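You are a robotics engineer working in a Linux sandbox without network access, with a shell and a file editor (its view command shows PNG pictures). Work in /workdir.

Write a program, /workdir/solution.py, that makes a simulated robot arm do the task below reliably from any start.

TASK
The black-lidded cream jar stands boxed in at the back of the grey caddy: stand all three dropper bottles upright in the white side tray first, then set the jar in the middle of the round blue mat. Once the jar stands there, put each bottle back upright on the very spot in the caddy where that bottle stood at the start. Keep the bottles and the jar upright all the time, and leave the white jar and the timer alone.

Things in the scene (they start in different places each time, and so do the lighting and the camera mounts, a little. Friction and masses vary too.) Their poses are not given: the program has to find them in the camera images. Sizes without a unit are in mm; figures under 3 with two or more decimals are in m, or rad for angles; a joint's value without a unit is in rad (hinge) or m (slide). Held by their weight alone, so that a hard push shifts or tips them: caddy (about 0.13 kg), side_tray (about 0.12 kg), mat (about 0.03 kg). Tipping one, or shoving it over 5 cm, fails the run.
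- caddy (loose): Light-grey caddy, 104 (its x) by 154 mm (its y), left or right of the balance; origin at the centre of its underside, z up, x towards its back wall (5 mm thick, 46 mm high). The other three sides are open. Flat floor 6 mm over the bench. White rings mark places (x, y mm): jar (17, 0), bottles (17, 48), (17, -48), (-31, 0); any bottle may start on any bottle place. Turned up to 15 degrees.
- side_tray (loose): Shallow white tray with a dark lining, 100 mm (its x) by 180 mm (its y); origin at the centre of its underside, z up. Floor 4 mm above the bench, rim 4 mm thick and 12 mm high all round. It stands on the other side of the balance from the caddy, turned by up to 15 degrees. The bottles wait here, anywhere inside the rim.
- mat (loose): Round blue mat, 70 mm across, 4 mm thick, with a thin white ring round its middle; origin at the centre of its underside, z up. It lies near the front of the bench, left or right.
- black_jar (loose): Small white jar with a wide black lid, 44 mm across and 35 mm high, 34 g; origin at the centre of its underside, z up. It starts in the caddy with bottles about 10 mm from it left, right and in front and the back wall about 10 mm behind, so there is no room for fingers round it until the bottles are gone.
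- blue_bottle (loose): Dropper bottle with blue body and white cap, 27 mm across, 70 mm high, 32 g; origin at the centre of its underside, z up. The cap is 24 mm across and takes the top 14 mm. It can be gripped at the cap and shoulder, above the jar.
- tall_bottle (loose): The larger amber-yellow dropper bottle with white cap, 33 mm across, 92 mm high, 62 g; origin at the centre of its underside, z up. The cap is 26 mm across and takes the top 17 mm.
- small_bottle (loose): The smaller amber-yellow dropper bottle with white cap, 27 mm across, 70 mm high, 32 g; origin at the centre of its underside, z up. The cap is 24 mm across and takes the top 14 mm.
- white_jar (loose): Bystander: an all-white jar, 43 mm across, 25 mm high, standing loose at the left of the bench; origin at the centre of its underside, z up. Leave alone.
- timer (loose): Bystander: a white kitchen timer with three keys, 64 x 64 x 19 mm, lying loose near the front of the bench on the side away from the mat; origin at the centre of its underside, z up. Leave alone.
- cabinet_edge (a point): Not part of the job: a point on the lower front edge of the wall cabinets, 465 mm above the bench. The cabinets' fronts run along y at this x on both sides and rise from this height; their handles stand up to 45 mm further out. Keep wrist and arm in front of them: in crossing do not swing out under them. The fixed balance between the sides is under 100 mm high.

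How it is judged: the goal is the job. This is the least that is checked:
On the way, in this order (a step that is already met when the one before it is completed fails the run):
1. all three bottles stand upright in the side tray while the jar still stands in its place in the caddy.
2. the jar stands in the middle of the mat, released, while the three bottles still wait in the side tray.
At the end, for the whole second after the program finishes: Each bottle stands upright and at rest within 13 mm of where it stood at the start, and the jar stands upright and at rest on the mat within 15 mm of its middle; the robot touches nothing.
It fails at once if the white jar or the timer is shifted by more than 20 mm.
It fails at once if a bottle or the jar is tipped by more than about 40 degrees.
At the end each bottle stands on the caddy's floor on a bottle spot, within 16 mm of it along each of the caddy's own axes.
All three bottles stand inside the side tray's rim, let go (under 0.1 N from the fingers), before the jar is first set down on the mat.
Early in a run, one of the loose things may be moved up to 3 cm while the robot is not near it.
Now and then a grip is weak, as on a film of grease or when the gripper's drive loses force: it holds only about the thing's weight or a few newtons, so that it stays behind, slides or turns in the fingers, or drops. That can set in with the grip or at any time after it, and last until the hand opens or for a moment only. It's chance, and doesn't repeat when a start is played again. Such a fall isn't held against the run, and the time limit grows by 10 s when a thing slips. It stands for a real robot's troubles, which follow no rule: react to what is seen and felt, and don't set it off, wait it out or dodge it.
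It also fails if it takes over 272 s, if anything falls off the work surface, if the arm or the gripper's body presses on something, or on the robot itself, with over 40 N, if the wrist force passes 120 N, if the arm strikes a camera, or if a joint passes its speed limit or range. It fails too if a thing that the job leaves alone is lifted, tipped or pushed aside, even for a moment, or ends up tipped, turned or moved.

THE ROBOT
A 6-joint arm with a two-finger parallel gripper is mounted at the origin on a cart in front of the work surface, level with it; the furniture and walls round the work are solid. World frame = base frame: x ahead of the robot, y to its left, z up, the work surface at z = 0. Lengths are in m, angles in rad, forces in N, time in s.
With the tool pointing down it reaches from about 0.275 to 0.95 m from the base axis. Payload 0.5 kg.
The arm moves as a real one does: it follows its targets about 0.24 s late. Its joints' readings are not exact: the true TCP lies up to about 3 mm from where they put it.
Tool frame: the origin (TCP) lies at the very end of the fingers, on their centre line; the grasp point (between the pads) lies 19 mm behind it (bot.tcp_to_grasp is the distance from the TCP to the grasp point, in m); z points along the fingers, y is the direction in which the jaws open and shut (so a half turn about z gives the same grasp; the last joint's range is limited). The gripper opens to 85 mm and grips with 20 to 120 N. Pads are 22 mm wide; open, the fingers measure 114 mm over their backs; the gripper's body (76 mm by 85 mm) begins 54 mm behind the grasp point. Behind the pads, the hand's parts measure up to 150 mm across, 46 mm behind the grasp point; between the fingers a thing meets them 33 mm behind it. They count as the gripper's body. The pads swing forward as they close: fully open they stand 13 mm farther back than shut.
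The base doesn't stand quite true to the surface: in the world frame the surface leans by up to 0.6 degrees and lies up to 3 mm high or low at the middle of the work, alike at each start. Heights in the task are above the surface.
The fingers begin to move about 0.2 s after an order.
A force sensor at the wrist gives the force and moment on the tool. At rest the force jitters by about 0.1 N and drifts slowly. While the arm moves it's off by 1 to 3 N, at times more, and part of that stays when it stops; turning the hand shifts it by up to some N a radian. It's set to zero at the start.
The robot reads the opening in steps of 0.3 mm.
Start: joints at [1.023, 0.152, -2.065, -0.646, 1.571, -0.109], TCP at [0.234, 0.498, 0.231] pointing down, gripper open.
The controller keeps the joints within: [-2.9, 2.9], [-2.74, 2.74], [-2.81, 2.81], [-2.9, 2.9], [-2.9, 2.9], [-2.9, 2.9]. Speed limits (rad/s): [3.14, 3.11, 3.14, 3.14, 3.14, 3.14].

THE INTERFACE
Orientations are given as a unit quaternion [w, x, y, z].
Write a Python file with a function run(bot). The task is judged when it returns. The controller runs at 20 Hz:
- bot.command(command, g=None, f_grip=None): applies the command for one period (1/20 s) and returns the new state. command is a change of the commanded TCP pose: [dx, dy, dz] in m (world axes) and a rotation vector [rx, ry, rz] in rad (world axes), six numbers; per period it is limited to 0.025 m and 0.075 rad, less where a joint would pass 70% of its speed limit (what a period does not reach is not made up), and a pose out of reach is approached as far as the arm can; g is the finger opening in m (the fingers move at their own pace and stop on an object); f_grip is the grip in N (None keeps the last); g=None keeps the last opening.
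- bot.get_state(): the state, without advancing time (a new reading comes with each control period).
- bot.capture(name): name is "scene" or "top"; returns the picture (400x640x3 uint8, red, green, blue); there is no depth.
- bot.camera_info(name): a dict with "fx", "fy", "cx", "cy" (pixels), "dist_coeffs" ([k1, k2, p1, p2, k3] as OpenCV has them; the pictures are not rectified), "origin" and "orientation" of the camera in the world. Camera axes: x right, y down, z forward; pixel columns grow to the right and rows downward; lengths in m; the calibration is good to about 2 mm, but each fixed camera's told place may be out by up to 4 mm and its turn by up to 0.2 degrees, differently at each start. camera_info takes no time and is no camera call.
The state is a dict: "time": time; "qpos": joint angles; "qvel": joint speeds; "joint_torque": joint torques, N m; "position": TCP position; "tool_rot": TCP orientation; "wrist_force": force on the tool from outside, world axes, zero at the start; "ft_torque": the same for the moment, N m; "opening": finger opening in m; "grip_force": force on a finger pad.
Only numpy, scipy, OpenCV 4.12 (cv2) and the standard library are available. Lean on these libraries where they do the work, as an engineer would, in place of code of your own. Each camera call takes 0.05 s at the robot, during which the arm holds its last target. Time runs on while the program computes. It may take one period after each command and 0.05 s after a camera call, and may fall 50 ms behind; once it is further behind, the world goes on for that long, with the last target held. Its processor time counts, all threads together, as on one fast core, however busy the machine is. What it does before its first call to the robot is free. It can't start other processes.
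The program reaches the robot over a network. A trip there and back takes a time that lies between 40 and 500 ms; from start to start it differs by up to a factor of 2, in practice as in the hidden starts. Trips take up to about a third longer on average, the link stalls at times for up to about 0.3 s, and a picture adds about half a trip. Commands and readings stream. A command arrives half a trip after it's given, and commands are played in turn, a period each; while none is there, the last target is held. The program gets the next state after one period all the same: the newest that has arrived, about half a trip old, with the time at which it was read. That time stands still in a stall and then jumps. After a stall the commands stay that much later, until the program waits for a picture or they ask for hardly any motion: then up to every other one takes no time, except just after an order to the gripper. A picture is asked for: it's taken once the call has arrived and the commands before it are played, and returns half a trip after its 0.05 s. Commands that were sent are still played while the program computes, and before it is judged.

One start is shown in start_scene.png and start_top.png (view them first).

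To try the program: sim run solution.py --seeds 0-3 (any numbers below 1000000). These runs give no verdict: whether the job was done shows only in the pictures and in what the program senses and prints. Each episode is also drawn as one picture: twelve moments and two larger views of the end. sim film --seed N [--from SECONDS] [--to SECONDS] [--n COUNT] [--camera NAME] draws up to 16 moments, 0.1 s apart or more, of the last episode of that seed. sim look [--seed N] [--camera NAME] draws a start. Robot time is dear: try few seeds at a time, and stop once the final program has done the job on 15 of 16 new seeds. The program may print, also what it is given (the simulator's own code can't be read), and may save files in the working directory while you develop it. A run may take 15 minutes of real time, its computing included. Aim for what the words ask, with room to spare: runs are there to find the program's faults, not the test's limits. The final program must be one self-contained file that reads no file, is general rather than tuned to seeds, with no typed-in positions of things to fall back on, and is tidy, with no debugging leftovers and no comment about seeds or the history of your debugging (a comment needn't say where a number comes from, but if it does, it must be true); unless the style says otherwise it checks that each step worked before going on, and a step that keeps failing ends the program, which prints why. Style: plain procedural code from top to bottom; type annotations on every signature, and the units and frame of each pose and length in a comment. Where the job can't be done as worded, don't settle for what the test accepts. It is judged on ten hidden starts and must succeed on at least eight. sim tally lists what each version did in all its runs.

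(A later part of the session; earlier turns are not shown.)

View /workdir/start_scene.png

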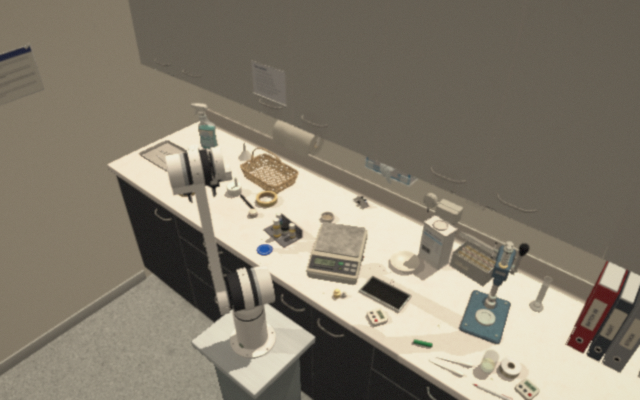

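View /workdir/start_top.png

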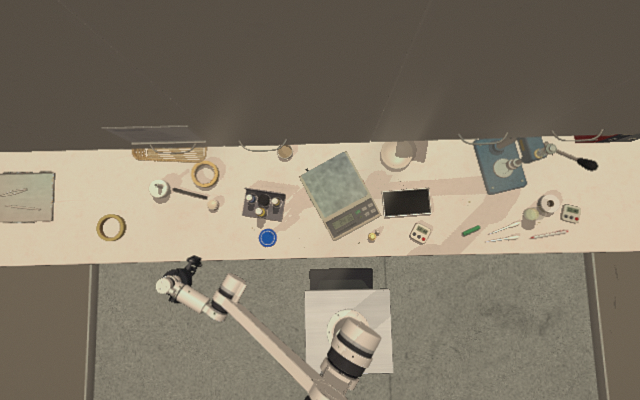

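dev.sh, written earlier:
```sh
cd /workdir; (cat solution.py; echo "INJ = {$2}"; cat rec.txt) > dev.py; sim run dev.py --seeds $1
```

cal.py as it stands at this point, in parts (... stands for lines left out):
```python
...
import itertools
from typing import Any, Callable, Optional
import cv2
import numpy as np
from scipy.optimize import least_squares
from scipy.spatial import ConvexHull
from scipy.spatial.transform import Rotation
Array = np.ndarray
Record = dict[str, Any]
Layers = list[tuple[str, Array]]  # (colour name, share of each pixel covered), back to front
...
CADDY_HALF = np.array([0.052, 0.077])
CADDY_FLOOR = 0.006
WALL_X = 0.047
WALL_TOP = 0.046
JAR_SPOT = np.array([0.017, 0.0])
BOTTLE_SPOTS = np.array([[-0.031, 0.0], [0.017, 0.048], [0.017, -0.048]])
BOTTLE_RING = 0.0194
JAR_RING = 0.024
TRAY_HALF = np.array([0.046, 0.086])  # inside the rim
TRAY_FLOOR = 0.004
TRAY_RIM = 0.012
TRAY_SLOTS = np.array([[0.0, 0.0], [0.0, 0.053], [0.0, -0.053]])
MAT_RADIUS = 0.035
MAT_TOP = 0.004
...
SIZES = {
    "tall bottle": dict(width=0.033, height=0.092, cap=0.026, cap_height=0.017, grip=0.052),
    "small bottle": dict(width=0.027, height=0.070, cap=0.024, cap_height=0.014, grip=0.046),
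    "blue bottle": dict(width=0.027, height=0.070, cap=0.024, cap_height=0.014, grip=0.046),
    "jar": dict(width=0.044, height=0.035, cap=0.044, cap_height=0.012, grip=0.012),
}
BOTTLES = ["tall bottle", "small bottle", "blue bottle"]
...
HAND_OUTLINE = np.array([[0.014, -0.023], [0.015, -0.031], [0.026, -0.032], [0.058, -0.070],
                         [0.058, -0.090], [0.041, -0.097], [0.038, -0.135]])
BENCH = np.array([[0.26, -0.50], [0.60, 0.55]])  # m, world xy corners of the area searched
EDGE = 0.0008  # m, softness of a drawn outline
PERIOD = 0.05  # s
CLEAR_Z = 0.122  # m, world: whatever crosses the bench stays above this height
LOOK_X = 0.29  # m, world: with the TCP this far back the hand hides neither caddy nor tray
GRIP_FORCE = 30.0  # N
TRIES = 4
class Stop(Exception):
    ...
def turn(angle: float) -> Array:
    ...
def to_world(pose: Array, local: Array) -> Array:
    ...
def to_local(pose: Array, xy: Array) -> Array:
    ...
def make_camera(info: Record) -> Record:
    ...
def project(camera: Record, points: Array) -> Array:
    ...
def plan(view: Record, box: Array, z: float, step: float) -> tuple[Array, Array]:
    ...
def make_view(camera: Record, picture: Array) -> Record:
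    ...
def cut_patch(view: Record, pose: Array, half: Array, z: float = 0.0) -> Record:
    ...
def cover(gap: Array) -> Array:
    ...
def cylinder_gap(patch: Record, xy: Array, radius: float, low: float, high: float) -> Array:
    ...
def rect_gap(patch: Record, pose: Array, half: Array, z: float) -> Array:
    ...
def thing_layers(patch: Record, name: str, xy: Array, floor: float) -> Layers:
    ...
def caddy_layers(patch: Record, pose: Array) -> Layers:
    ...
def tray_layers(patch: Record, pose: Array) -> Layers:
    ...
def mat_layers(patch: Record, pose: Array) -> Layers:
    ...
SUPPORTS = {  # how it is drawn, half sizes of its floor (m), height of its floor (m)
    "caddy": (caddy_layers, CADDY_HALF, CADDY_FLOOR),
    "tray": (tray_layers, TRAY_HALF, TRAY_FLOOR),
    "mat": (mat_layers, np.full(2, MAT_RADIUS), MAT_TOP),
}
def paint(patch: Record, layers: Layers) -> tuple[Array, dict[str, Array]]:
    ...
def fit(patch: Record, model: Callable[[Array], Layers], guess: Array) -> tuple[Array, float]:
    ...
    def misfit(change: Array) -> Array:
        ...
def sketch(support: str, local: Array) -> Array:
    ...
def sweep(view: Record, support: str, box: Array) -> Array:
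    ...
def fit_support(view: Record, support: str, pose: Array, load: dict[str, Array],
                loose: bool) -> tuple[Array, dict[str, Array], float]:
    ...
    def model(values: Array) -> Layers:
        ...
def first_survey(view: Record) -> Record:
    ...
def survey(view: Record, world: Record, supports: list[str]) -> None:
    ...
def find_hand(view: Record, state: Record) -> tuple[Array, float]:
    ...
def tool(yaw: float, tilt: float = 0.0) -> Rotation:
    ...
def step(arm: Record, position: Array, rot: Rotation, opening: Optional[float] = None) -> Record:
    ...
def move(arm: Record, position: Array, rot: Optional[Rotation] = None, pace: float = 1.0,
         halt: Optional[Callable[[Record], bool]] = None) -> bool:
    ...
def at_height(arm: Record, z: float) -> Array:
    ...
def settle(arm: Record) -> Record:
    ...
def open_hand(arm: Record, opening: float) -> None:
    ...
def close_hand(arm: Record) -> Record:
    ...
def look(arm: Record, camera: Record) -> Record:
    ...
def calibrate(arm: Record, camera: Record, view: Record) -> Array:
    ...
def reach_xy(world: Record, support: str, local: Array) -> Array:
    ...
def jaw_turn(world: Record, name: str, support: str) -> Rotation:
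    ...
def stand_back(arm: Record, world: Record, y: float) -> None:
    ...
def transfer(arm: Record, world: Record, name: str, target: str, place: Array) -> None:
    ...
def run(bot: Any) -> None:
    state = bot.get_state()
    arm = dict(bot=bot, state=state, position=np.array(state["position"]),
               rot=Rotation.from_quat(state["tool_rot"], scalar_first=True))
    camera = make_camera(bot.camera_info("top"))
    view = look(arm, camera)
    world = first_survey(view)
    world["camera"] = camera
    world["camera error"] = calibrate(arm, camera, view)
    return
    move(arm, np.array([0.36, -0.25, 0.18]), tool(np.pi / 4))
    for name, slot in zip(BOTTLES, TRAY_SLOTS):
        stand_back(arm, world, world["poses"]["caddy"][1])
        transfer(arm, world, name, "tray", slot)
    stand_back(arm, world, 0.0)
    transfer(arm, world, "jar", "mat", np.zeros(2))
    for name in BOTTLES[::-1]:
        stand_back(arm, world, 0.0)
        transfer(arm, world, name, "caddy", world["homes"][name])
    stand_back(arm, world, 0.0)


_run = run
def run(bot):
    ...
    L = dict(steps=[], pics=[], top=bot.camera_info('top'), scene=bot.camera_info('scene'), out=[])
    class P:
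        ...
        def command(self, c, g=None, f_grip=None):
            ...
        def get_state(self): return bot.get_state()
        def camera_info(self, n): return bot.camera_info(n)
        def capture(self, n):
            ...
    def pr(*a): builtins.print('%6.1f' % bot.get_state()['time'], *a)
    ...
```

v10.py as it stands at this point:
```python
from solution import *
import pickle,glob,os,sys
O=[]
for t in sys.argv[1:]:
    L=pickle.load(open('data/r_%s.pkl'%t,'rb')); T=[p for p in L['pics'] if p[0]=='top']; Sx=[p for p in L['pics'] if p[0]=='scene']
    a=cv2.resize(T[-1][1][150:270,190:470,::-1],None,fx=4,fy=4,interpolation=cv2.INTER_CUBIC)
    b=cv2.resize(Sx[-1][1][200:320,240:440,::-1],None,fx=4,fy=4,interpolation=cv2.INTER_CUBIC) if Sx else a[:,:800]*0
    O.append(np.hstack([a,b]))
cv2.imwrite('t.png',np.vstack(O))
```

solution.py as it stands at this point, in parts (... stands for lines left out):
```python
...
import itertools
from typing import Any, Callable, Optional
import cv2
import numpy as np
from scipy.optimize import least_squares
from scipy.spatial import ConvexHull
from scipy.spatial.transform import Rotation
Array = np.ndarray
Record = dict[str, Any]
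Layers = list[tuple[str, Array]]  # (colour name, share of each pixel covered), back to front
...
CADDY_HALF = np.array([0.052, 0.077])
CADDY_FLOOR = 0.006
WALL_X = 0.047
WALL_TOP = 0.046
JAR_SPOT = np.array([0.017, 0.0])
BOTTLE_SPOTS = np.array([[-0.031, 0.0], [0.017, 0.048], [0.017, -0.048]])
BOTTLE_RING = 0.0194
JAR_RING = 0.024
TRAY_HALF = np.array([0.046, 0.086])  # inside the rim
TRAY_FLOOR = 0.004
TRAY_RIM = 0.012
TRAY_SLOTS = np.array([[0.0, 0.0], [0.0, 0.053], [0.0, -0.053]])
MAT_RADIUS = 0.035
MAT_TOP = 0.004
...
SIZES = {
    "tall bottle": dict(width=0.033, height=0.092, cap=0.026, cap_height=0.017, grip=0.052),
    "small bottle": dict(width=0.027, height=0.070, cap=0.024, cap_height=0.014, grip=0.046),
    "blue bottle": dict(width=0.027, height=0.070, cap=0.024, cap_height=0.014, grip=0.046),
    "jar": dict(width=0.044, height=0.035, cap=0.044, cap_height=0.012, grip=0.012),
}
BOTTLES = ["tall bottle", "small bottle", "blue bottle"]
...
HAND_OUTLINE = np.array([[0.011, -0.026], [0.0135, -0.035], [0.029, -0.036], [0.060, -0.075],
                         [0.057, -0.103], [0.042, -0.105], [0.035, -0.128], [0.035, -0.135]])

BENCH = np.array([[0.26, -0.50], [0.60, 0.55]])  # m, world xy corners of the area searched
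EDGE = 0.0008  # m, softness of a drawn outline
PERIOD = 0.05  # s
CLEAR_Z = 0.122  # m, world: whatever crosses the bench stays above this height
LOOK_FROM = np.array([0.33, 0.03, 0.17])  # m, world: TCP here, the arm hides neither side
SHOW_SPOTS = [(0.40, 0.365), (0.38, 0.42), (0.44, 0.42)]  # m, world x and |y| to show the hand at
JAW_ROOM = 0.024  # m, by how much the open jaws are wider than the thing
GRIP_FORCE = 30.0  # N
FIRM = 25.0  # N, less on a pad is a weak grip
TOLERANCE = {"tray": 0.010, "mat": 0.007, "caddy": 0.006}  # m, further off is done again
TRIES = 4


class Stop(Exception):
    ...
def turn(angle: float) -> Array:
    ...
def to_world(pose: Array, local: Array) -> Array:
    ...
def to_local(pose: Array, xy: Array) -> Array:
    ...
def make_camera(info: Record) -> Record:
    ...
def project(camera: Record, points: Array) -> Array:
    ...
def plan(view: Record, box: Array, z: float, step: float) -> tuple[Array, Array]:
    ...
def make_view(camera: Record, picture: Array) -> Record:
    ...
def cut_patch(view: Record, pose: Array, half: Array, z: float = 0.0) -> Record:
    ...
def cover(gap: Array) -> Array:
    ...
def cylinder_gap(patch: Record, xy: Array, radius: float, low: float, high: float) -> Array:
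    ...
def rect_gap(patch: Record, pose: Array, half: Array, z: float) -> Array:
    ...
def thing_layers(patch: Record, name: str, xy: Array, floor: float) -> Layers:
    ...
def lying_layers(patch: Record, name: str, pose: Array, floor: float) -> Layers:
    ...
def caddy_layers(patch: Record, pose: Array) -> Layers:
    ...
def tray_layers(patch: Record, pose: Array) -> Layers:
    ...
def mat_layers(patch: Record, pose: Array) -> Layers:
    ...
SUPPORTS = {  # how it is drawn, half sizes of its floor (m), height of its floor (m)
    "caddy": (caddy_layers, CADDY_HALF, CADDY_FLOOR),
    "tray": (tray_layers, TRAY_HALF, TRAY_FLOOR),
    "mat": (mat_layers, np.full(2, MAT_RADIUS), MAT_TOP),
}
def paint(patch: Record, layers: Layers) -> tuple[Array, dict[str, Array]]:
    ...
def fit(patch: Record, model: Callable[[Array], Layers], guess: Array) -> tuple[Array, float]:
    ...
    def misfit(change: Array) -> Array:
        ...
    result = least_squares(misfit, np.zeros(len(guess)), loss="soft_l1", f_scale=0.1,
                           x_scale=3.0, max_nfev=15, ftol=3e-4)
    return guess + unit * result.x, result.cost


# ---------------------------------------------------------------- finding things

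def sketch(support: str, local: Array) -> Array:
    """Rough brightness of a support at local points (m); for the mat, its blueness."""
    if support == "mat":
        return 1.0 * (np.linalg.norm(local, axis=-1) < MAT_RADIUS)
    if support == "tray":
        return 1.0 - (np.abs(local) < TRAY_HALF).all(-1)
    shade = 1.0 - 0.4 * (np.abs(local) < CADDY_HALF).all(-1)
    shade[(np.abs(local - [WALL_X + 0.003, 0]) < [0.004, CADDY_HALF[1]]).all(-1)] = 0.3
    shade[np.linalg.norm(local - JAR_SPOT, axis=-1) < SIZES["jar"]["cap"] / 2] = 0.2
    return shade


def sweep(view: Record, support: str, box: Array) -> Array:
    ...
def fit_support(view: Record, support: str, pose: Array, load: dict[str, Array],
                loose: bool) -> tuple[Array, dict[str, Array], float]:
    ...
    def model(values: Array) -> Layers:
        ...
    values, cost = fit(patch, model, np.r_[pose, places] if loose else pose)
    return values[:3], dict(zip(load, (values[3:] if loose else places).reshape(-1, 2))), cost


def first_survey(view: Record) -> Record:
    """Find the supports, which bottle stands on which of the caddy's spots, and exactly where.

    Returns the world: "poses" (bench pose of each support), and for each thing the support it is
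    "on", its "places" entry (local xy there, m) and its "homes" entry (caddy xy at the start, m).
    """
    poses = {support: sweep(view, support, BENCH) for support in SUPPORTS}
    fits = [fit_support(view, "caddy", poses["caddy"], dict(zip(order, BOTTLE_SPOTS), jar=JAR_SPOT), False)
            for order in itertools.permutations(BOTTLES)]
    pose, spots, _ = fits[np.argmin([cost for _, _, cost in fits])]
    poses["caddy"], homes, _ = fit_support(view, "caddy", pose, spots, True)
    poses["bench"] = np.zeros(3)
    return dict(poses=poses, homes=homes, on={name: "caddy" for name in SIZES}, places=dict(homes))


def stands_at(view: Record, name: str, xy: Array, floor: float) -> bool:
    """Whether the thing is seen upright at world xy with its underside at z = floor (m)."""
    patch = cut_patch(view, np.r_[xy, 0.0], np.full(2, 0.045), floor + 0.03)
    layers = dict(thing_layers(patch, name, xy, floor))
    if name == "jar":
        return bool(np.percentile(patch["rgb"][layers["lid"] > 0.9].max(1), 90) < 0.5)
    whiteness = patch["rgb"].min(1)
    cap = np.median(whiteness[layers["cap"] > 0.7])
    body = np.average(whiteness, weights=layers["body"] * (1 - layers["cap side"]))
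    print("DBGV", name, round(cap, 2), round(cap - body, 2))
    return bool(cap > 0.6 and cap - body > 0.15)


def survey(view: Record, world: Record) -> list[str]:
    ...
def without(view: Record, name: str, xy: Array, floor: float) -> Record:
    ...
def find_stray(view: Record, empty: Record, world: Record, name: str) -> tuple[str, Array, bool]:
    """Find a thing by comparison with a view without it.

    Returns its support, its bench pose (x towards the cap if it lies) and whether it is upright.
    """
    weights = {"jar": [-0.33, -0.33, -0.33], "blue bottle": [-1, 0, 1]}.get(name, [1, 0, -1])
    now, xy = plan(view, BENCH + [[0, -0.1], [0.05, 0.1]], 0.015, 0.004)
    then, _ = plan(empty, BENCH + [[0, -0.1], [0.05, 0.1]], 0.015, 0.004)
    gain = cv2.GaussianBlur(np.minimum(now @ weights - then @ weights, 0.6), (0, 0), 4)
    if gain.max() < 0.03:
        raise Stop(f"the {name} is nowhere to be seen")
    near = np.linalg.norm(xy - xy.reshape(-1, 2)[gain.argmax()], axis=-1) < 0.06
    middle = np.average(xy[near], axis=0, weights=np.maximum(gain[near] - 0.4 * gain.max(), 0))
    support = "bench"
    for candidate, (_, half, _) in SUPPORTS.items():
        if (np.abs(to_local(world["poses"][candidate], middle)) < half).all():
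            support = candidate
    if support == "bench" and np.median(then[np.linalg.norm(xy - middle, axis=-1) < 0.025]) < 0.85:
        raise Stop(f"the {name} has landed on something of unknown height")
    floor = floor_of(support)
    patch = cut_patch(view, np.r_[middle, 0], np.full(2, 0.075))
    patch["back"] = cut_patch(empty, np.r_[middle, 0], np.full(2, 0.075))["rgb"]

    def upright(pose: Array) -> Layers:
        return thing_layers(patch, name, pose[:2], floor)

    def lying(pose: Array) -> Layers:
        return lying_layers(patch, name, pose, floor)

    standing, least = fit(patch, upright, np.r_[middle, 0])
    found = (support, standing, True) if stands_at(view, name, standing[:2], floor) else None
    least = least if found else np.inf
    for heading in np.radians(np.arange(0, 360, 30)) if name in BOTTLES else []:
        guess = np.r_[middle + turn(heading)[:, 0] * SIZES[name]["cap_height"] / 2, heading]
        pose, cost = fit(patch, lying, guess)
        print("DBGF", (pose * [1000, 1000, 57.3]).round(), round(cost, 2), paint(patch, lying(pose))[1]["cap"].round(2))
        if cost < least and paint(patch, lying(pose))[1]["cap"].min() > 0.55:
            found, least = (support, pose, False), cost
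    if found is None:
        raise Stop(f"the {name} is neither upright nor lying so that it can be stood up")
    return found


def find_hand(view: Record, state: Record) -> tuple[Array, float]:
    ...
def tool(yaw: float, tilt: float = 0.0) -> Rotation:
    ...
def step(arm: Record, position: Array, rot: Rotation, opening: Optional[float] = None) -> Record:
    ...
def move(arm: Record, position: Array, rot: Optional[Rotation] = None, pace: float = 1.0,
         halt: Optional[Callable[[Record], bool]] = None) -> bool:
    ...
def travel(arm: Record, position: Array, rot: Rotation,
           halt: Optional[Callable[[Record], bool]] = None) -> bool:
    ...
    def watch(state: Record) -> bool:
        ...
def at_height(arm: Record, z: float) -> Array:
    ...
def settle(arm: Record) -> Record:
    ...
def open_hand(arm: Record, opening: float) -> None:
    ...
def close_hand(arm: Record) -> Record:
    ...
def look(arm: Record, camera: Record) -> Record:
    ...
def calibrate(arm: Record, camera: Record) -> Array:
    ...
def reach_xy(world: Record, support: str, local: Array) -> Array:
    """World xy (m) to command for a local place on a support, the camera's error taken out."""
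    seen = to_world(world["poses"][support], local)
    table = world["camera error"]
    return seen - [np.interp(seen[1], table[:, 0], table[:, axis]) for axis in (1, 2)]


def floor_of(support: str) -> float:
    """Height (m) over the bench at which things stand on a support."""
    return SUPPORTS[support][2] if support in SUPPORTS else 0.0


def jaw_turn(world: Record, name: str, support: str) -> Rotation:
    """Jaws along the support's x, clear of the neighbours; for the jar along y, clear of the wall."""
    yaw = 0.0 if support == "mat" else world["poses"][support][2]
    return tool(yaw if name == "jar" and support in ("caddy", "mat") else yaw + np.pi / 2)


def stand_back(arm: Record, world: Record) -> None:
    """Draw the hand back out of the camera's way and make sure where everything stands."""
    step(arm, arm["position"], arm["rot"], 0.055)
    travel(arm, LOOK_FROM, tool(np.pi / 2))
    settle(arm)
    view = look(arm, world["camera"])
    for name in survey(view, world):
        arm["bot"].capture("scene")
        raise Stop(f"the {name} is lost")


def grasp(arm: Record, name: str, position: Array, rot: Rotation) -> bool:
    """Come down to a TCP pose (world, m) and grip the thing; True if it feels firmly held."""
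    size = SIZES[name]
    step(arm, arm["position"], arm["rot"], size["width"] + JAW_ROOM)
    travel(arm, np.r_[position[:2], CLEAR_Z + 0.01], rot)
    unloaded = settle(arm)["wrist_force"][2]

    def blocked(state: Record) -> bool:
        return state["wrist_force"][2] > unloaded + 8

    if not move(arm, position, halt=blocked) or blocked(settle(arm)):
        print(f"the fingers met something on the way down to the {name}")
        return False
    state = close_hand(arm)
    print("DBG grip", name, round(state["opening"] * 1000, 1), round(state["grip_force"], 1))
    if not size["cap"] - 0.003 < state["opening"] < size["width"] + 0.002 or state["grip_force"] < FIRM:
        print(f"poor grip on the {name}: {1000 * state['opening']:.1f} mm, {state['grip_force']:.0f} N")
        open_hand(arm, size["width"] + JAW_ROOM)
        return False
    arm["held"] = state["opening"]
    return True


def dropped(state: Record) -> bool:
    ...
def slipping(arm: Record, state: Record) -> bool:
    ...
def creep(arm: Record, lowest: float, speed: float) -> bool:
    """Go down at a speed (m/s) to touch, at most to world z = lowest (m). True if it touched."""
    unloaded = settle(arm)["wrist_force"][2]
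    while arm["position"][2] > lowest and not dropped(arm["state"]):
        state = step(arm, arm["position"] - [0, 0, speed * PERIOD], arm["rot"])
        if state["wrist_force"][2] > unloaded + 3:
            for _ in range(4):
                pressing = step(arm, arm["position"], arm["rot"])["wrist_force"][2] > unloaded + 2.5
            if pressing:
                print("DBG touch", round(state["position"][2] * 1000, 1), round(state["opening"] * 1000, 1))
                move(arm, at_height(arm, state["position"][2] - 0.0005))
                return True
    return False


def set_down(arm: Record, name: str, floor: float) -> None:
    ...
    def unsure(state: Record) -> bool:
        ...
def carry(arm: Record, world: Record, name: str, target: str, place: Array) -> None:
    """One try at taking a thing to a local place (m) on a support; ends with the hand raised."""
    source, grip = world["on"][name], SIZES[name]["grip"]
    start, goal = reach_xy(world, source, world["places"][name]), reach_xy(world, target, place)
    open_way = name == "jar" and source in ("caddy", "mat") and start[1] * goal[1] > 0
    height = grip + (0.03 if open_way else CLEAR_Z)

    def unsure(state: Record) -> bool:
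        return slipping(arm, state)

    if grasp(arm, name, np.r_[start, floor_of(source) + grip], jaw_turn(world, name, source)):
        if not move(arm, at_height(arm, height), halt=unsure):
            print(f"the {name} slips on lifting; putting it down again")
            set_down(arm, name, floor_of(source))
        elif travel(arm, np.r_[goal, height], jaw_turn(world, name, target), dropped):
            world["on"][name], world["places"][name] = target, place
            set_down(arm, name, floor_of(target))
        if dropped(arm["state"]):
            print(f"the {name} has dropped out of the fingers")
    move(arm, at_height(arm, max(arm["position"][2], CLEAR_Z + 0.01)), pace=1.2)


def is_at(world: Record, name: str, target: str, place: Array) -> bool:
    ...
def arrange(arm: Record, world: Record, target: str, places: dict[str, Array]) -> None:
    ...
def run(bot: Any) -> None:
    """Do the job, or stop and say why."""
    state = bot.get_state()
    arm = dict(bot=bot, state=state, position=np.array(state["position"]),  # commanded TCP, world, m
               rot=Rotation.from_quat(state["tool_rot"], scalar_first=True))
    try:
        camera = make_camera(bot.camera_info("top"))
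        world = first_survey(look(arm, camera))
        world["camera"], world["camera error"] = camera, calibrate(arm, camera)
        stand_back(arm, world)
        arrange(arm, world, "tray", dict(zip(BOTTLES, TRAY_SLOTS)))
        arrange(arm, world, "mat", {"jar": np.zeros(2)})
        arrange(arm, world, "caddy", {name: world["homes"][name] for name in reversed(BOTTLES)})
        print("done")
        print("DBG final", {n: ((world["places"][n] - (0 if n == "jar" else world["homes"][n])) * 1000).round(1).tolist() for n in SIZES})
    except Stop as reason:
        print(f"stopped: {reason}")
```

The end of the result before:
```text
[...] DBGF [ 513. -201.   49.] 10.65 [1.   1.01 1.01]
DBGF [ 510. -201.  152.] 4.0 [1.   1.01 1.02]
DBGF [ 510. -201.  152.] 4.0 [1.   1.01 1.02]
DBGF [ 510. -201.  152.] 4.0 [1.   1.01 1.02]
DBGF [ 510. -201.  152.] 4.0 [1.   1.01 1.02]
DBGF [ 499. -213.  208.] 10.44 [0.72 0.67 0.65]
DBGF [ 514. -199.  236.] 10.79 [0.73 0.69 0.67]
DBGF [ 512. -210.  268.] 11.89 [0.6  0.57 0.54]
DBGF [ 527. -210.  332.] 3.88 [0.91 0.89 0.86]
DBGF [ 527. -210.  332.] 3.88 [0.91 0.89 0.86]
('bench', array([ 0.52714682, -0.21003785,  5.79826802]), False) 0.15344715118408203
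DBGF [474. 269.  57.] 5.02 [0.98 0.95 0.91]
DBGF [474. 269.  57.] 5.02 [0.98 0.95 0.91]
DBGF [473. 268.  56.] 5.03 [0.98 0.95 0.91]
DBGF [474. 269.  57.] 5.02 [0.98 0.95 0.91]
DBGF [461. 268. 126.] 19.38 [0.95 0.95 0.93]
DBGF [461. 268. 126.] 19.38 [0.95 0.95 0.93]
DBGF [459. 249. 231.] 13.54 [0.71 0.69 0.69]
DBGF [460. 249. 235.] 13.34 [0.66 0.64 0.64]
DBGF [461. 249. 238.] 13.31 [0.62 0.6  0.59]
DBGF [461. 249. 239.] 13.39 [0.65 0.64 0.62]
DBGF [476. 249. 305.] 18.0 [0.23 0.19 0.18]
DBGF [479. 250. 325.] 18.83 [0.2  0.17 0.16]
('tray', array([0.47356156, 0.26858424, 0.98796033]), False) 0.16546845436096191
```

```bash
cd /workdir; python3 - <<'E'
s=open('solution.py').read()
s=s.replace('''        print("DBGF", (pose * [1000, 1000, 57.3]).round(), round(cost, 2), paint(patch, lying(pose))[1]["cap"].round(2))
''','').replace('''    print("DBGV", name, round(cap, 2), round(cap - body, 2))
''','')
a=s.index("def stand_back"); b=s.index("def grasp")
s=s[:a]+'''def room_for_hand(world: Record, name: str, position: Array, rot: Rotation) -> bool:
    """Whether the open hand at a TCP pose (world, m) clears the other things and the caddy's wall."""
    circle = np.array([turn(angle)[:, 0] for angle in np.radians(np.arange(0, 360, 20))])
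    wall = np.linspace([WALL_X, -CADDY_HALF[1]], [WALL_X, CADDY_HALF[1]], 20)
    columns = [(reach_xy(world, "caddy", point), WALL_TOP) for point in wall]
    for other in SIZES.keys() - {name}:
        support, size = world["on"][other], SIZES[other]
        middle = reach_xy(world, support, world["places"][other])
        columns += [(xy, floor_of(support) + size["height"]) for xy in middle + circle * size["width"] / 2]
    points = np.array([np.r_[xy, z] for xy, top in columns for z in np.linspace(0, top, 10)])
    x, y, z = rot.inv().apply(points - position).T
    parts = [(0.014, (SIZES[name]["width"] + JAW_ROOM) / 2 + 0.015, 0.002),  # tool |x|, |y| and z up to
             (0.021, 0.075, -0.040), (0.043, 0.045, -0.070)]
    return not any(((np.abs(x) < a) & (np.abs(y) < b) & (z < c)).any() for a, b, c in parts)


'''+s[b:]
a=s.index("    if grasp(arm, name, np.r_[start"); b=s.index("        if not move(arm, at_height(arm, height), halt")
s=s[:a]+'''    position = np.r_[start, floor_of(source) + grip]
    turns = [jaw_turn(world, name, source, extra) for extra in (0.0, -0.5, 0.5, -1.0, -1.5)]
    free = [rot for rot in turns if room_for_hand(world, name, position, rot)]
    if not free:
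        raise Stop(f"there is no room for the fingers round the {name}")
    print("DBG free", len(free), free[0] is turns[0])
    if grasp(arm, name, position, free[0]):
'''+s[b:]
s=s.replace('''def jaw_turn(world: Record, name: str, support: str) -> Rotation:
    """Jaws along the support's x, clear of the neighbours; for the jar along y, clear of the wall."""
    yaw = 0.0 if support == "mat" else world["poses"][support][2]
''','''def jaw_turn(world: Record, name: str, support: str, extra: float = 0.0) -> Rotation:
    """Jaws along the support's x, clear of the neighbours; for the jar along y, clear of the wall.

    extra (rad) turns them further about world z.
    """
    yaw = extra + (0.0 if support == "mat" else world["poses"][support][2])
''')
s=s.replace('''def is_at''','''def bare_spot(view: Record) -> Array:
    """World xy (m) of the clearest piece of bench at the front left, to stand a bottle on."""
    image, xy = plan(view, SPARE_AREA + [[-0.04], [0.04]], 0.0, 0.004)
    clutter = cv2.GaussianBlur(np.abs(image - 1).max(2), (0, 0), 5)[10:-10, 10:-10]
    return xy[10:-10, 10:-10].reshape(-1, 2)[clutter.argmin()]


def stand_up(arm: Record, world: Record, name: str, support: str, pose: Array, spot: Array) -> None:
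    """One try at standing a bottle that lies at a bench pose upright at world xy = spot (m).

    The hand leans towards the cap to grip, so that a quarter turn later it still clears the bench.
    """
    size, lean = SIZES[name], 0.6  # rad
    hold = 0.55 * size["height"]  # m from the bottle's underside to where its axis is gripped
    depth = (size["width"] / 2 - 0.003 - 0.011 * np.sin(lean)) / np.cos(lean)  # m from there to the TCP
    flip = np.pi if np.cos(pose[2]) < 0 else 0.0  # keeps the last joint in range
    lying = Rotation.from_euler("z", pose[2]) * tool(flip, -lean)
    upright = tool(flip, np.pi / 2 - lean)
    xy = reach_xy(world, "bench", to_world(pose, np.array([hold - size["height"] / 2, 0])))
    pick = np.r_[xy, floor_of(support) + size["width"] / 2] + lying.apply([0, 0, depth])
    put = np.r_[reach_xy(world, "bench", spot), hold] + upright.apply([0, 0, depth])
    if not room_for_hand(world, name, pick, lying):
        raise Stop(f"the {name} lies where the hand can't get at it")
    above = np.r_[pick[:2], 0.18]
    travel(arm, above, tool(0.0))
    held = grasp(arm, name, pick, lying)
    move(arm, at_height(arm, 0.15))
    travel(arm, above, tool(0.0))
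    way = [(0.18, tool(flip / 2)), (0.13, upright), (put[2] + 0.012, upright)]
    if held and all(travel(arm, np.r_[put[:2], z], rot, dropped) for z, rot in way):
        creep(arm, put[2] - 0.012, 0.005)
        open_hand(arm, size["width"] + JAW_ROOM)
        world["on"][name], world["places"][name] = "bench", spot
    move(arm, at_height(arm, 0.18))


def track_down(arm: Record, world: Record, view: Record, name: str) -> tuple[str, Array, bool]:
    """Find a missing thing, as find_stray does, once it has stopped rolling."""
    empty = without(world["last view"], name, *world["last seen"][name])
    found = find_stray(view, empty, world, name)
    for _ in range(8):
        before, found = found, find_stray(look(arm, world["camera"]), empty, world, name)
        if np.linalg.norm(found[1][:2] - before[1][:2]) < 0.002:
            return found
    raise Stop(f"the {name} doesn't come to rest")


def remember(world: Record, view: Record) -> None:
    """Keep a view, and each thing's world xy and underside height (m) in it, to search against."""
    world["last view"] = view
    world["last seen"] = {name: (to_world(world["poses"][support], world["places"][name]), floor_of(support))
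                          for name, support in world["on"].items()}


def stand_back(arm: Record, world: Record) -> None:
    """Draw the hand back out of the camera's way and make sure that everything is seen upright."""
    for tries_left in range(TRIES, -1, -1):
        step(arm, arm["position"], arm["rot"], 0.055)
        travel(arm, LOOK_FROM, tool(np.pi / 2))
        settle(arm)
        view = look(arm, world["camera"])
        missing = survey(view, world)
        if not missing:
            remember(world, view)
        for name in missing:
            support, pose, upright = track_down(arm, world, view, name)
            print(f"the {name} {'stands' if upright else 'lies'} on the {support} at {pose[:2].round(3)}")
            print("DBG heading", round(np.degrees(pose[2]) % 360))
            world["on"][name], world["places"][name] = support, to_local(world["poses"][support], pose[:2])
            if not upright:
                if tries_left:
                    stand_up(arm, world, name, support, pose, bare_spot(view))
                break
        else:
            return
    raise Stop(f"a bottle still lies after {TRIES} tries to stand it up")


def is_at''',1)
s=s.replace('''        world = first_survey(look(arm, camera))
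''','''        view = look(arm, camera)
        world = first_survey(view)
        remember(world, view)
''')
s=s.replace('''JAW_ROOM = ''','''SPARE_AREA = np.array([[0.33, 0.38], [0.365, 0.48]])  # m, world xy corners: for standing a bottle up
JAW_ROOM = ''',1)
s=s.replace('''    unloaded = settle(arm)["wrist_force"][2]

    def blocked''','''    unloaded = settle(arm)["wrist_force"][2]
    if np.linalg.norm(arm["state"]["position"] - arm["position"]) > 0.005:
        raise Stop(f"the arm can't reach the {name}")

    def blocked''')
open('solution.py','w').write(s)
r=open('rec.txt').read()
r=r.replace("            I['k'] += 1\n","            I['k'] += 1\n            if inj and I['n'] >= inj[0] + inj[2]: raise KeyError('cut short')\n")
open('rec.txt','w').write(r)
E
bash dev.sh 3-6 "'81490':(1,30,3),'87045':(2,70,3),'87665':(1,75,3),'68441':(3,80,3)" | grep -v -e "DBG [ctm][ari][adp]" -e "DBG mat" -e "File" -e '^      ' -e Traceback -e XXX; 
```

```text
seed 3: ran (83.44 s, 1.87 s of it while the program computed)
  peaks (forces smoothed over 0.04 s; joint_speed as a share of its limit): {'wrist_N': 24.59, 'joint_speed': 0.4}
  printed:
    LOG 81490_26471
    INJECT [ 0.48297358 -0.33182926  0.0588438 ]
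    KeyError: 'cut short'
seed 4: ran (48.87 s, 1.16 s of it while the program computed)
  peaks (forces smoothed over 0.04 s; joint_speed as a share of its limit): {'wrist_N': 18.89, 'joint_speed': 0.39}
  printed:
    LOG 87045_26471
    INJECT [ 0.48026833 -0.10606059  0.16888263]
seed 5: ran (79.27 s, 1.54 s of it while the program computed)
  peaks (forces smoothed over 0.04 s; joint_speed as a share of its limit): {'wrist_N': 20.3, 'joint_speed': 0.5}
  printed:
    LOG 87665_26471
    INJECT [ 0.45467343 -0.11902449  0.17475023]
    KeyError: 'cut short'
seed 6: ran (65.4 s, 1.58 s of it while the program computed)
  peaks (forces smoothed over 0.04 s; joint_speed as a share of its limit): {'wrist_N': 21.33, 'joint_speed': 0.4}
  printed:
    LOG 68441_26471
    INJECT [ 0.45167878 -0.02807448  0.16886637]
seed 3 drawn, picture: /workdir/pics/film_48_3.png
seed 4 drawn, picture: /workdir/pics/film_48_4.png
seed 5 drawn, picture: /workdir/pics/film_48_5.png
seed 6 drawn, picture: /workdir/pics/film_48_6.png
4 run
```

```bash
cd /workdir; cat > replay.py <<'E'
import pickle,sys,solution,builtins,types
for t in sys.argv[1:]:
    L=pickle.load(open('data/r_%s.pkl'%t,'rb')); S=iter(L['steps']); P=iter([p for p in L['pics'] if p[0]=='top']); cur=[L['pics'][0][2]]
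    def command(*a): cur[0]=next(S)[2]; return cur[0]
    bot=types.SimpleNamespace(command=command,capture=lambda n:next(P)[1],get_state=lambda:cur[0],camera_info=lambda n:L[n])
    solution.print=lambda *a: builtins.print('%6.1f'%cur[0]['time'],*a)
    print('==',t)
    try: solution.run(bot)
    except StopIteration: print('end of log')
E
sed -i 's/> dev.py; sim run dev.py --seeds $1/> dev.py; sim run dev.py --seeds $1 | tee -a all.txt/' dev.sh
OMP_NUM_THREADS=1 python3 replay.py 81490_26471 87045_26471 87665_26471 68441_26471 | grep -v -E "DBG (caddy|tray|mat|tips)"; python3 v10.py 81490_26471 87045_26471 87665_26471 68441_26471; sim film --seed 5 --from 30 --to 58 --n 16 --camera scene
```

View /workdir/t.png

```text
== 81490_26471
  13.7 DBG free 5 True
  20.5 DBG grip tall bottle 32.2 31.0
  21.6 the tall bottle slips on lifting; putting it down again
  23.3 the tall bottle has dropped out of the fingers
  26.8 the tall bottle lies on the bench at [ 0.413 -0.454]
  26.8 DBG heading 176
  36.2 DBG grip tall bottle 32.2 33.1
  50.0 DBG touch 47.8 32.2
  56.0 the tall bottle stands on the bench at [0.327 0.463]
  56.0 DBG heading 0
  56.0 DBG free 5 True
  63.9 DBG grip tall bottle 32.2 31.3
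  71.4 DBG touch 57.9 32.2
  76.1 DBG free 5 True
end of log
== 87045_26471
  12.6 DBG free 5 True
  18.8 DBG grip tall bottle 32.2 31.1
  28.0 DBG touch 55.2 32.2
  32.3 DBG free 5 True
  38.5 DBG grip small bottle 24.9 29.9
  43.1 the small bottle has dropped out of the fingers
  46.0 the small bottle lies on the tray at [0.466 0.257]
  46.0 DBG heading 9
  46.0 stopped: the small bottle lies where the hand can't get at it
== 87665_26471
  13.6 DBG free 5 True
  19.8 DBG grip tall bottle 32.2 30.8
  24.9 the tall bottle has dropped out of the fingers
  27.8 the tall bottle lies on the tray at [0.478 0.29 ]
  27.8 DBG heading 57
  37.5 DBG grip tall bottle 34.6 27.0
  46.5 DBG touch 55.5 34.3
  52.4 the tall bottle stands on the bench at [0.33  0.467]
  52.4 DBG heading 0
  52.4 DBG free 5 True
  59.9 DBG grip tall bottle 32.2 31.2
  67.2 DBG touch 58.1 32.2
  71.9 DBG free 5 True
end of log
== 68441_26471
  12.9 DBG free 5 True
  18.4 DBG grip tall bottle 32.2 31.0
  26.3 DBG touch 58.0 32.2
  30.6 DBG free 5 True
  36.4 DBG grip small bottle 24.9 30.4
  44.5 DBG touch 52.1 24.9
  48.7 DBG free 5 True
  54.5 DBG grip blue bottle 24.9 29.6
  59.6 the blue bottle has dropped out of the fingers
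  62.5 the blue bottle lies on the tray at [ 0.454 -0.326]
  62.5 DBG heading 109
  62.5 stopped: the blue bottle lies where the hand can't get at it
picture: /workdir/pics/part_0_5.png
```

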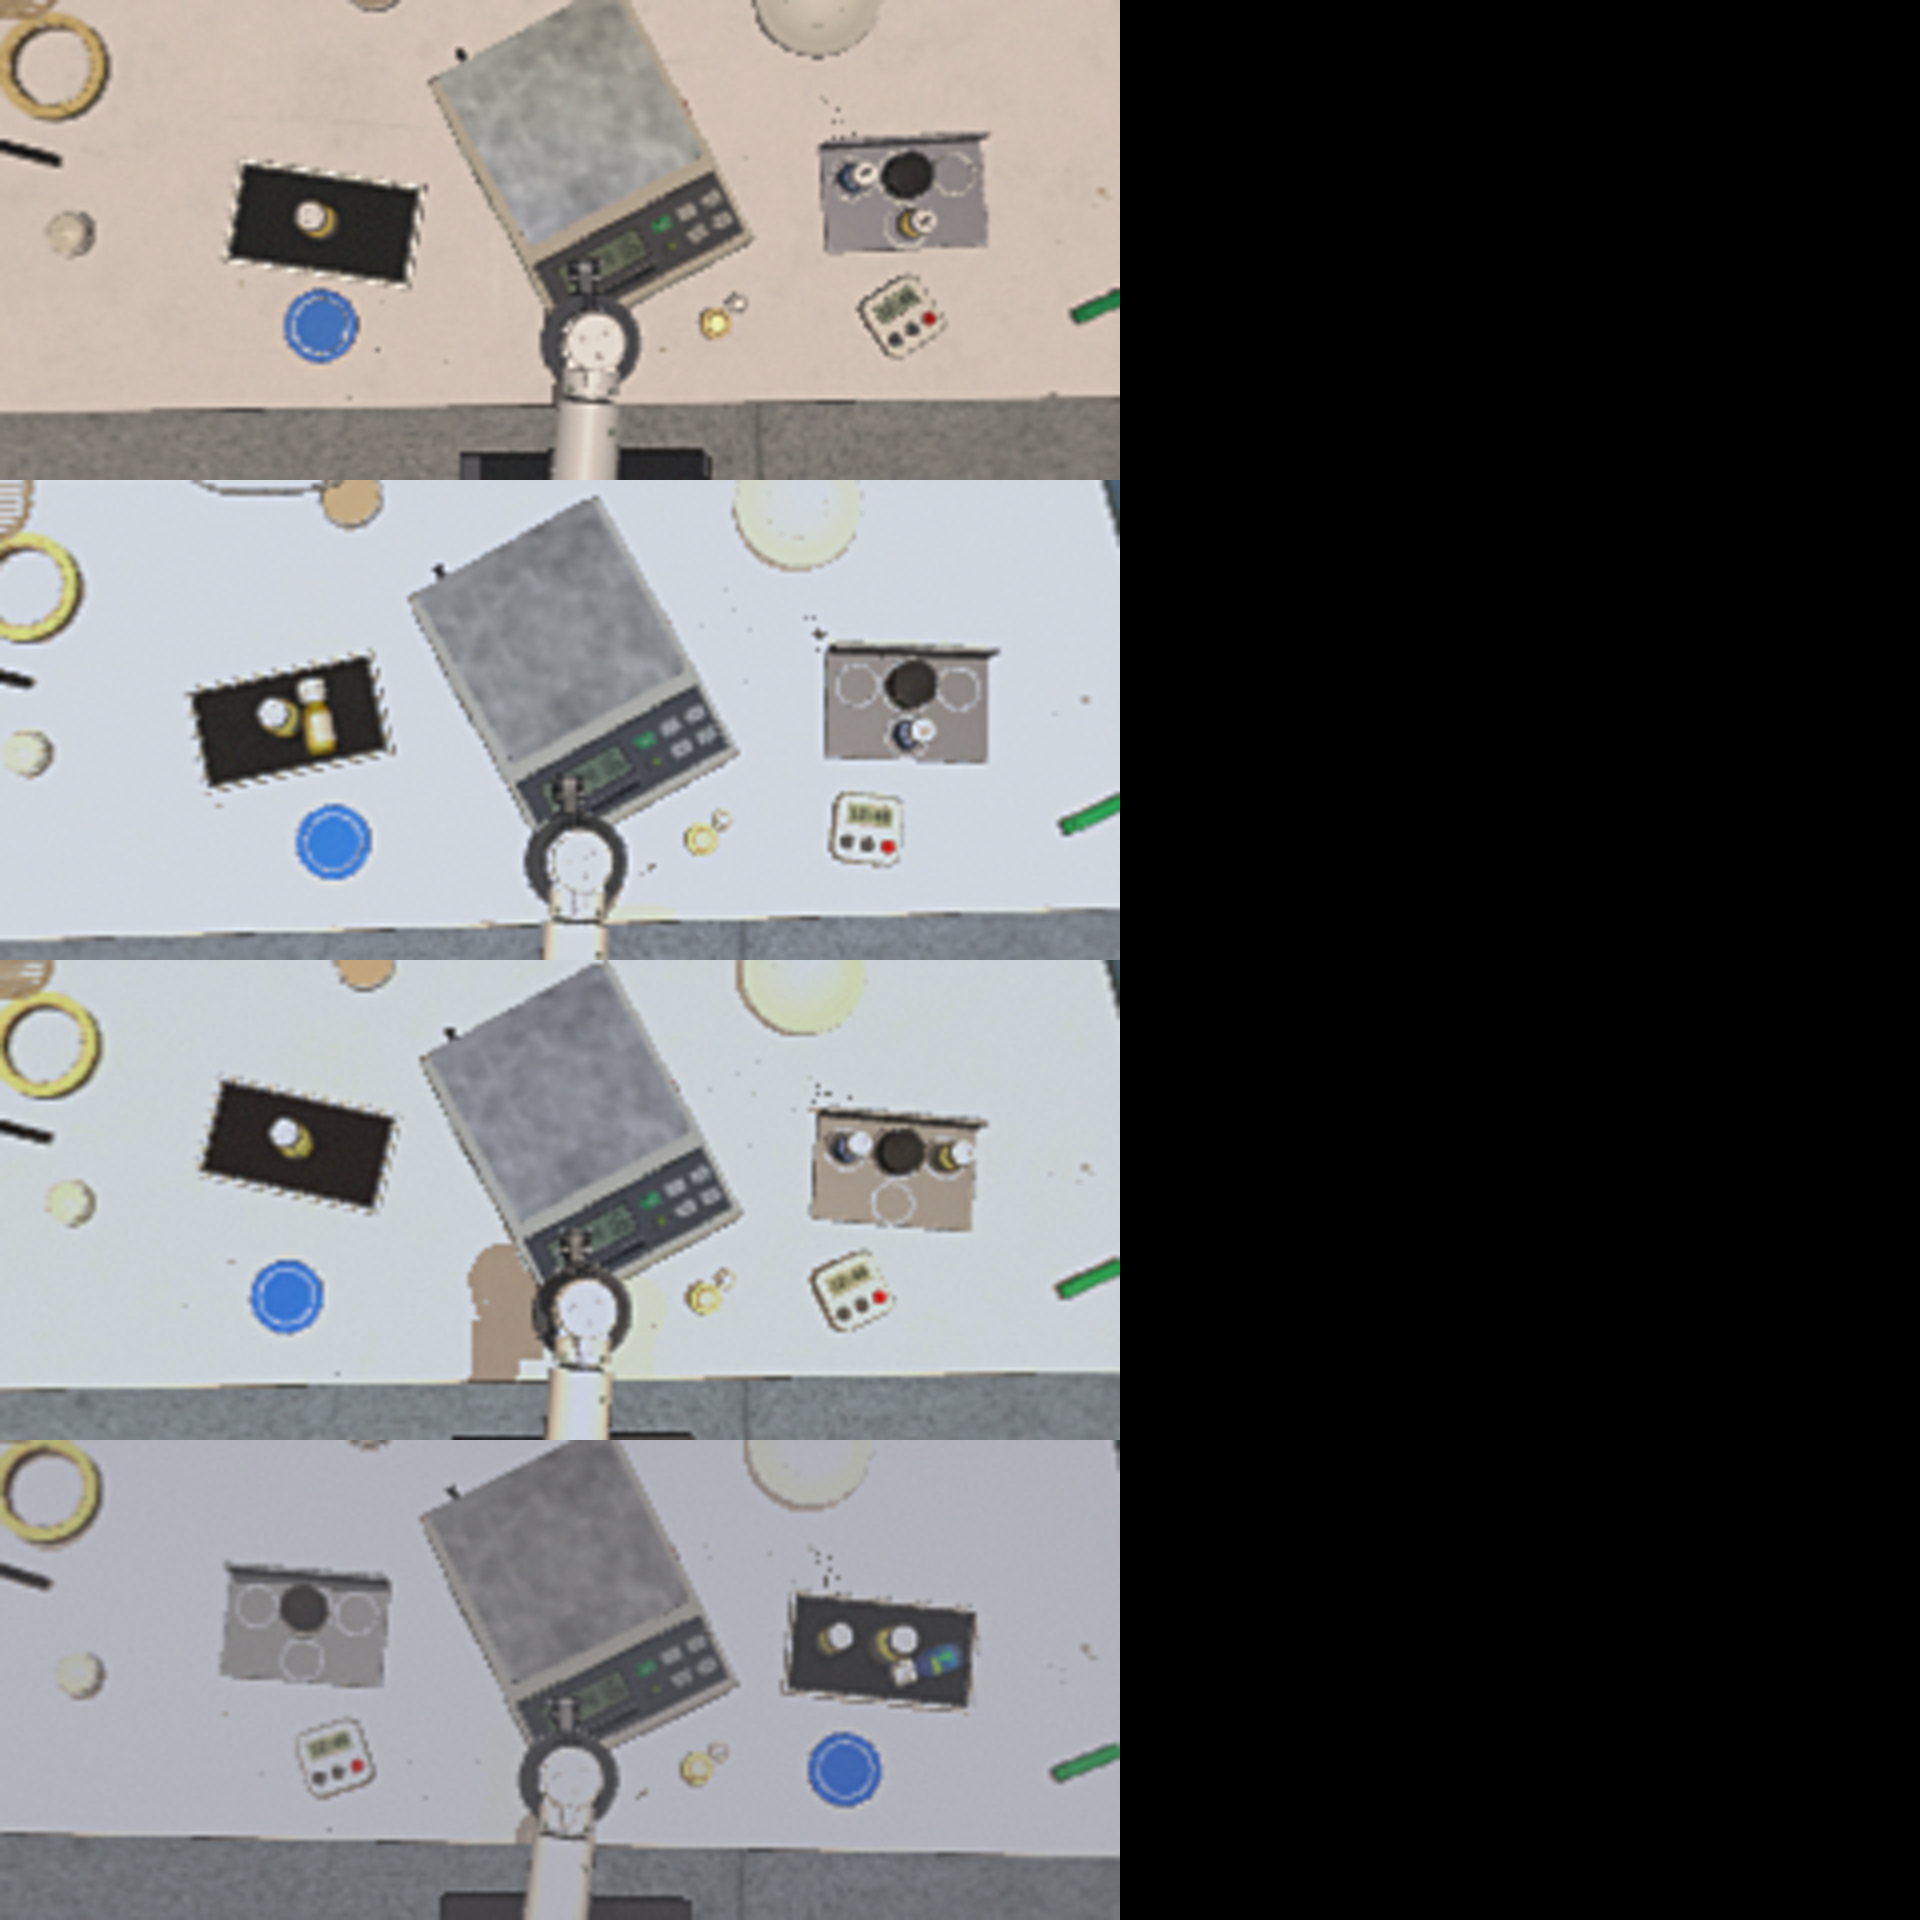

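```bash
cd /workdir; python3 - <<'E'
s=open('solution.py').read()
a=s.index("def room_for_hand"); b=s.index("def grasp")
s=s[:a]+'''def in_the_way(world: Record, name: str, position: Array, rot: Rotation) -> list[str]:
    """What the hand, opened for a thing, would meet at a TCP pose (world, m)."""
    circle = np.array([turn(angle)[:, 0] for angle in np.radians(np.arange(0, 360, 20))])
    wall = np.linspace([WALL_X, -CADDY_HALF[1]], [WALL_X, CADDY_HALF[1]], 20)
    columns = {"wall": ([reach_xy(world, "caddy", point) for point in wall], WALL_TOP)}
    for other, size in SIZES.items():
        if other != name and other not in world["lying"]:
            support = world["on"][other]
            outline = reach_xy(world, support, world["places"][other]) + circle * size["width"] / 2
            columns[other] = (outline, floor_of(support) + size["height"])
    # Fingers, knuckles and body as boxes: up to these tool |x|, |y| and z (m).
    parts = [(0.014, (SIZES[name]["width"] + JAW_ROOM) / 2 + 0.015, 0.002),
             (0.021, 0.075, -0.040), (0.043, 0.045, -0.070)]
    met = []
    for other, (outline, top) in columns.items():
        points = np.array([np.r_[xy, z] for xy in outline for z in np.linspace(0, top, 10)])
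        x, y, z = rot.inv().apply(points - position).T
        if any(((np.abs(x) < a) & (np.abs(y) < b) & (z < c)).any() for a, b, c in parts):
            met.append(other)
    return met


'''+s[b:]
s=s.replace("if room_for_hand(world, name, position, rot)]","if not in_the_way(world, name, position, rot)]")
s=s.replace('''    if not room_for_hand(world, name, pick, lying):
        raise Stop(f"the {name} lies where the hand can't get at it")
''','''    met = in_the_way(world, name, pick, lying)
    if set(met) - set(BOTTLES) or in_the_way(world, name, put, upright):
        raise Stop(f"there is no room for the hand to stand the {name} up")
    if met:
        print(f"moving the {met[0]} out of the way")
        if world["on"][met[0]] == "tray":
            carry(arm, world, met[0], "caddy", world["homes"][met[0]])
        else:
            carry(arm, world, met[0], "tray", world["slots"][met[0]])
        return
''')
s=s.replace('''so that a quarter turn later it still clears the bench.
''','''so that a quarter turn later it still clears the bench.
    If another bottle stands in the way, the try is spent on moving that one.
''')
s=s.replace('''    empty = without(world["last view"], name, *world["last seen"][name])
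''','''    empty = world["last view"]
    for other, (xy, floor) in world["last seen"].items():
        if other == name or np.linalg.norm(xy - seen_xy(world, other)) > 0.01:
            empty = without(empty, other, xy, floor)
''')
s=s.replace('''{name: (to_world(world["poses"][support], world["places"][name]), floor_of(support))
                          for name, support in world["on"].items()}''','''{name: (seen_xy(world, name), floor_of(world["on"][name])) for name in SIZES}''')
s=s.replace('''            if not upright:
                if tries_left:''','''            world["lying"] = [] if upright else [name]
            if not upright:
                if tries_left:''')
s=s.replace('''    return dict(poses=poses, homes=homes, on={name: "caddy" for name in SIZES}, places=dict(homes))''','''    # The tall bottle waits in the tray's middle, the next one beyond it, seen from the caddy.
    slots = TRAY_SLOTS * np.sign(poses["tray"][1] - poses["caddy"][1])
    return dict(poses=poses, on={name: "caddy" for name in SIZES}, places=dict(homes), homes=homes,
                slots=dict(zip(BOTTLES, slots)), lying=[])''')
s=s.replace('''    Returns the world: "poses" (bench pose of each support), and for each thing the support it is
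    "on", its "places" entry (local xy there, m) and its "homes" entry (caddy xy at the start, m).
''','''    Returns the world: "poses" (each support's bench pose), "lying" (a fallen bottle) and, by thing,
    "on" (its support), "places" (local xy there, m), "homes" (caddy xy at the start, m) and
    "slots" (tray xy where it is to wait, m). All are as the camera sees them.
''')
s=s.replace('dict(zip(BOTTLES, TRAY_SLOTS)))\n        arrange','world["slots"])\n        arrange')
a=s.index("def floor_of"); b=s.index("def jaw_turn"); fo=s[a:b]; s=s[:a]+s[b:]
s=s.replace("def sketch",fo+'''def seen_xy(world: Record, name: str) -> Array:
    """World xy (m) at which the camera has, or should have, a thing."""
    return to_world(world["poses"][world["on"][name]], world["places"][name])


def sketch''',1)
a=s.index("    now, xy = plan(view, BENCH + [[0"); b=s.index("    if gain.max() < 0.03")
s=s[:a]+'''    now, xy = plan(view, BENCH + [[0, -0.1], [0.05, 0.1]], 0.015, 0.004)
    then, _ = plan(empty, BENCH + [[0, -0.1], [0.05, 0.1]], 0.015, 0.004)
    gain = np.minimum((now - then) @ weights, 0.6)
    for other in SIZES.keys() - {name}:
        gain[np.linalg.norm(xy - seen_xy(world, other), axis=-1) < 0.024] = 0
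    gain = cv2.GaussianBlur(gain, (0, 0), 4)
'''+s[b:]
open('solution.py','w').write(s)
E
bash dev.sh 3-6 "'81490':(4,75,2),'87045':(2,70,9),'87665':(6,66,9),'68441':(3,80,19)" | grep -v -E "DBG (caddy|tray|mat|tips|free)|File|drawn|printed"
```

```text
seed 3: ran (119.17 s, 1.31 s of it while the program computed)
  peaks (forces smoothed over 0.04 s; joint_speed as a share of its limit): {'wrist_N': 29.59, 'joint_speed': 0.46}
    LOG 81490_26589
      20.5 DBG grip tall bottle 32.2 31.0
      29.9 DBG touch 55.2 32.2
      41.0 DBG grip small bottle 24.9 29.7
      50.4 DBG touch 49.5 24.9
      61.4 DBG grip blue bottle 24.9 30.0
      70.2 DBG touch 49.5 24.9
      75.5 on the tray: tall bottle, small bottle, blue bottle
      81.9 DBG grip jar 43.0 30.6
    INJECT [ 0.46405863 -0.20885493  0.13492267]
      87.2 the jar has dropped out of the fingers
      92.4 the jar stands on the bench at [0.343 0.227]
      92.4 DBG heading 0
      98.2 DBG grip jar 43.0 32.2
     106.7 DBG touch 16.4 43.0
     113.0 on the mat: jar
    Traceback (most recent call last):
    KeyError: 'cut short'
seed 4: ran (211.42 s, 3.01 s of it while the program computed)
  peaks (forces smoothed over 0.04 s; joint_speed as a share of its limit): {'wrist_N': 20.41, 'joint_speed': 0.51}
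    LOG 87045_26589
      18.8 DBG grip tall bottle 32.2 31.1
      28.0 DBG touch 55.3 32.2
      38.5 DBG grip small bottle 24.9 29.9
    INJECT [ 0.48027968 -0.10610711  0.16891378]
      43.1 the small bottle has dropped out of the fingers
      47.3 the small bottle lies on the tray at [0.466 0.257]
      47.3 DBG heading 5
      47.3 moving the tall bottle out of the way
      52.6 DBG grip tall bottle 32.2 30.7
      61.1 DBG touch 60.6 32.2
      67.2 the small bottle lies on the tray at [0.466 0.253]
      67.2 DBG heading 5
      74.3 DBG grip small bottle 25.2 31.1
      84.2 DBG touch 36.0 25.2
      91.5 the small bottle stands on the bench at [0.329 0.382]
      91.5 DBG heading 0
      96.9 DBG grip tall bottle 32.2 30.6
     106.2 DBG touch 55.2 32.2
     111.9 the small bottle stands on the bench at [0.329 0.382]
     111.9 DBG heading 0
     117.4 DBG grip small bottle 24.9 30.0
     124.2 DBG touch 51.6 24.9
     134.5 DBG grip blue bottle 24.9 29.6
     143.2 DBG touch 49.7 24.9
     148.0 on the tray: tall bottle, small bottle, blue bottle
     154.2 DBG grip jar 43.0 30.6
     163.0 DBG touch 15.0 43.0
     168.8 on the mat: jar
     174.0 DBG grip blue bottle 24.9 30.1
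     182.1 DBG touch 54.0 24.9
     192.5 DBG grip small bottle 24.9 29.8
     200.7 DBG touch 54.5 24.9
    Traceback (most recent call last):
    KeyError: 'cut short'
seed 5: ran (130.64 s, 1.46 s of it while the program computed)
  peaks (forces smoothed over 0.04 s; joint_speed as a share of its limit): {'wrist_N': 24.22, 'joint_speed': 0.47}
    LOG 87665_26590
      19.9 DBG grip tall bottle 32.2 30.8
      29.0 DBG touch 55.6 32.2
      40.3 DBG grip small bottle 24.9 30.3
      49.9 DBG touch 49.2 24.9
      61.1 DBG grip blue bottle 24.9 30.0
      69.6 DBG touch 49.6 24.9
      75.0 on the tray: tall bottle, small bottle, blue bottle
      81.5 DBG grip jar 43.0 30.7
      91.0 DBG touch 14.9 43.0
      97.1 on the mat: jar
     102.6 DBG grip blue bottle 24.9 30.0
     110.8 DBG touch 54.1 24.9
     121.8 DBG grip small bottle 24.9 29.9
    INJECT [0.50581034 0.29541844 0.16874301]
     125.4 the small bottle has dropped out of the fingers
     129.0 stopped: the small bottle has landed on something of unknown height
seed 6: ran (128.88 s, 3.06 s of it while the program computed)
  peaks (forces smoothed over 0.04 s; joint_speed as a share of its limit): {'wrist_N': 84.02, 'joint_speed': 0.4}
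    LOG 68441_26589
      18.3 DBG grip tall bottle 32.2 30.8
      26.3 DBG touch 58.0 32.2
      36.4 DBG grip small bottle 24.9 29.9
      44.9 DBG touch 52.4 24.9
      55.2 DBG grip blue bottle 24.9 29.6
    INJECT [ 0.45857418 -0.05746877  0.16944426]
      60.3 the blue bottle has dropped out of the fingers
      64.7 the blue bottle lies on the bench at [ 0.586 -0.227]
      64.7 DBG heading 310
      73.0 the fingers met something on the way down to the blue bottle
      80.3 the blue bottle lies on the bench at [ 0.586 -0.227]
      80.3 DBG heading 310
      88.5 the fingers met something on the way down to the blue bottle
      95.9 the blue bottle lies on the bench at [ 0.586 -0.227]
      95.9 DBG heading 310
     104.5 the fingers met something on the way down to the blue bottle
     111.8 the blue bottle lies on the bench at [ 0.586 -0.227]
     111.8 DBG heading 310
     120.1 the fingers met something on the way down to the blue bottle
     127.4 the blue bottle lies on the bench at [ 0.586 -0.227]
     127.4 DBG heading 310
     127.4 stopped: a bottle still lies after 4 tries to stand it up
4 run
```

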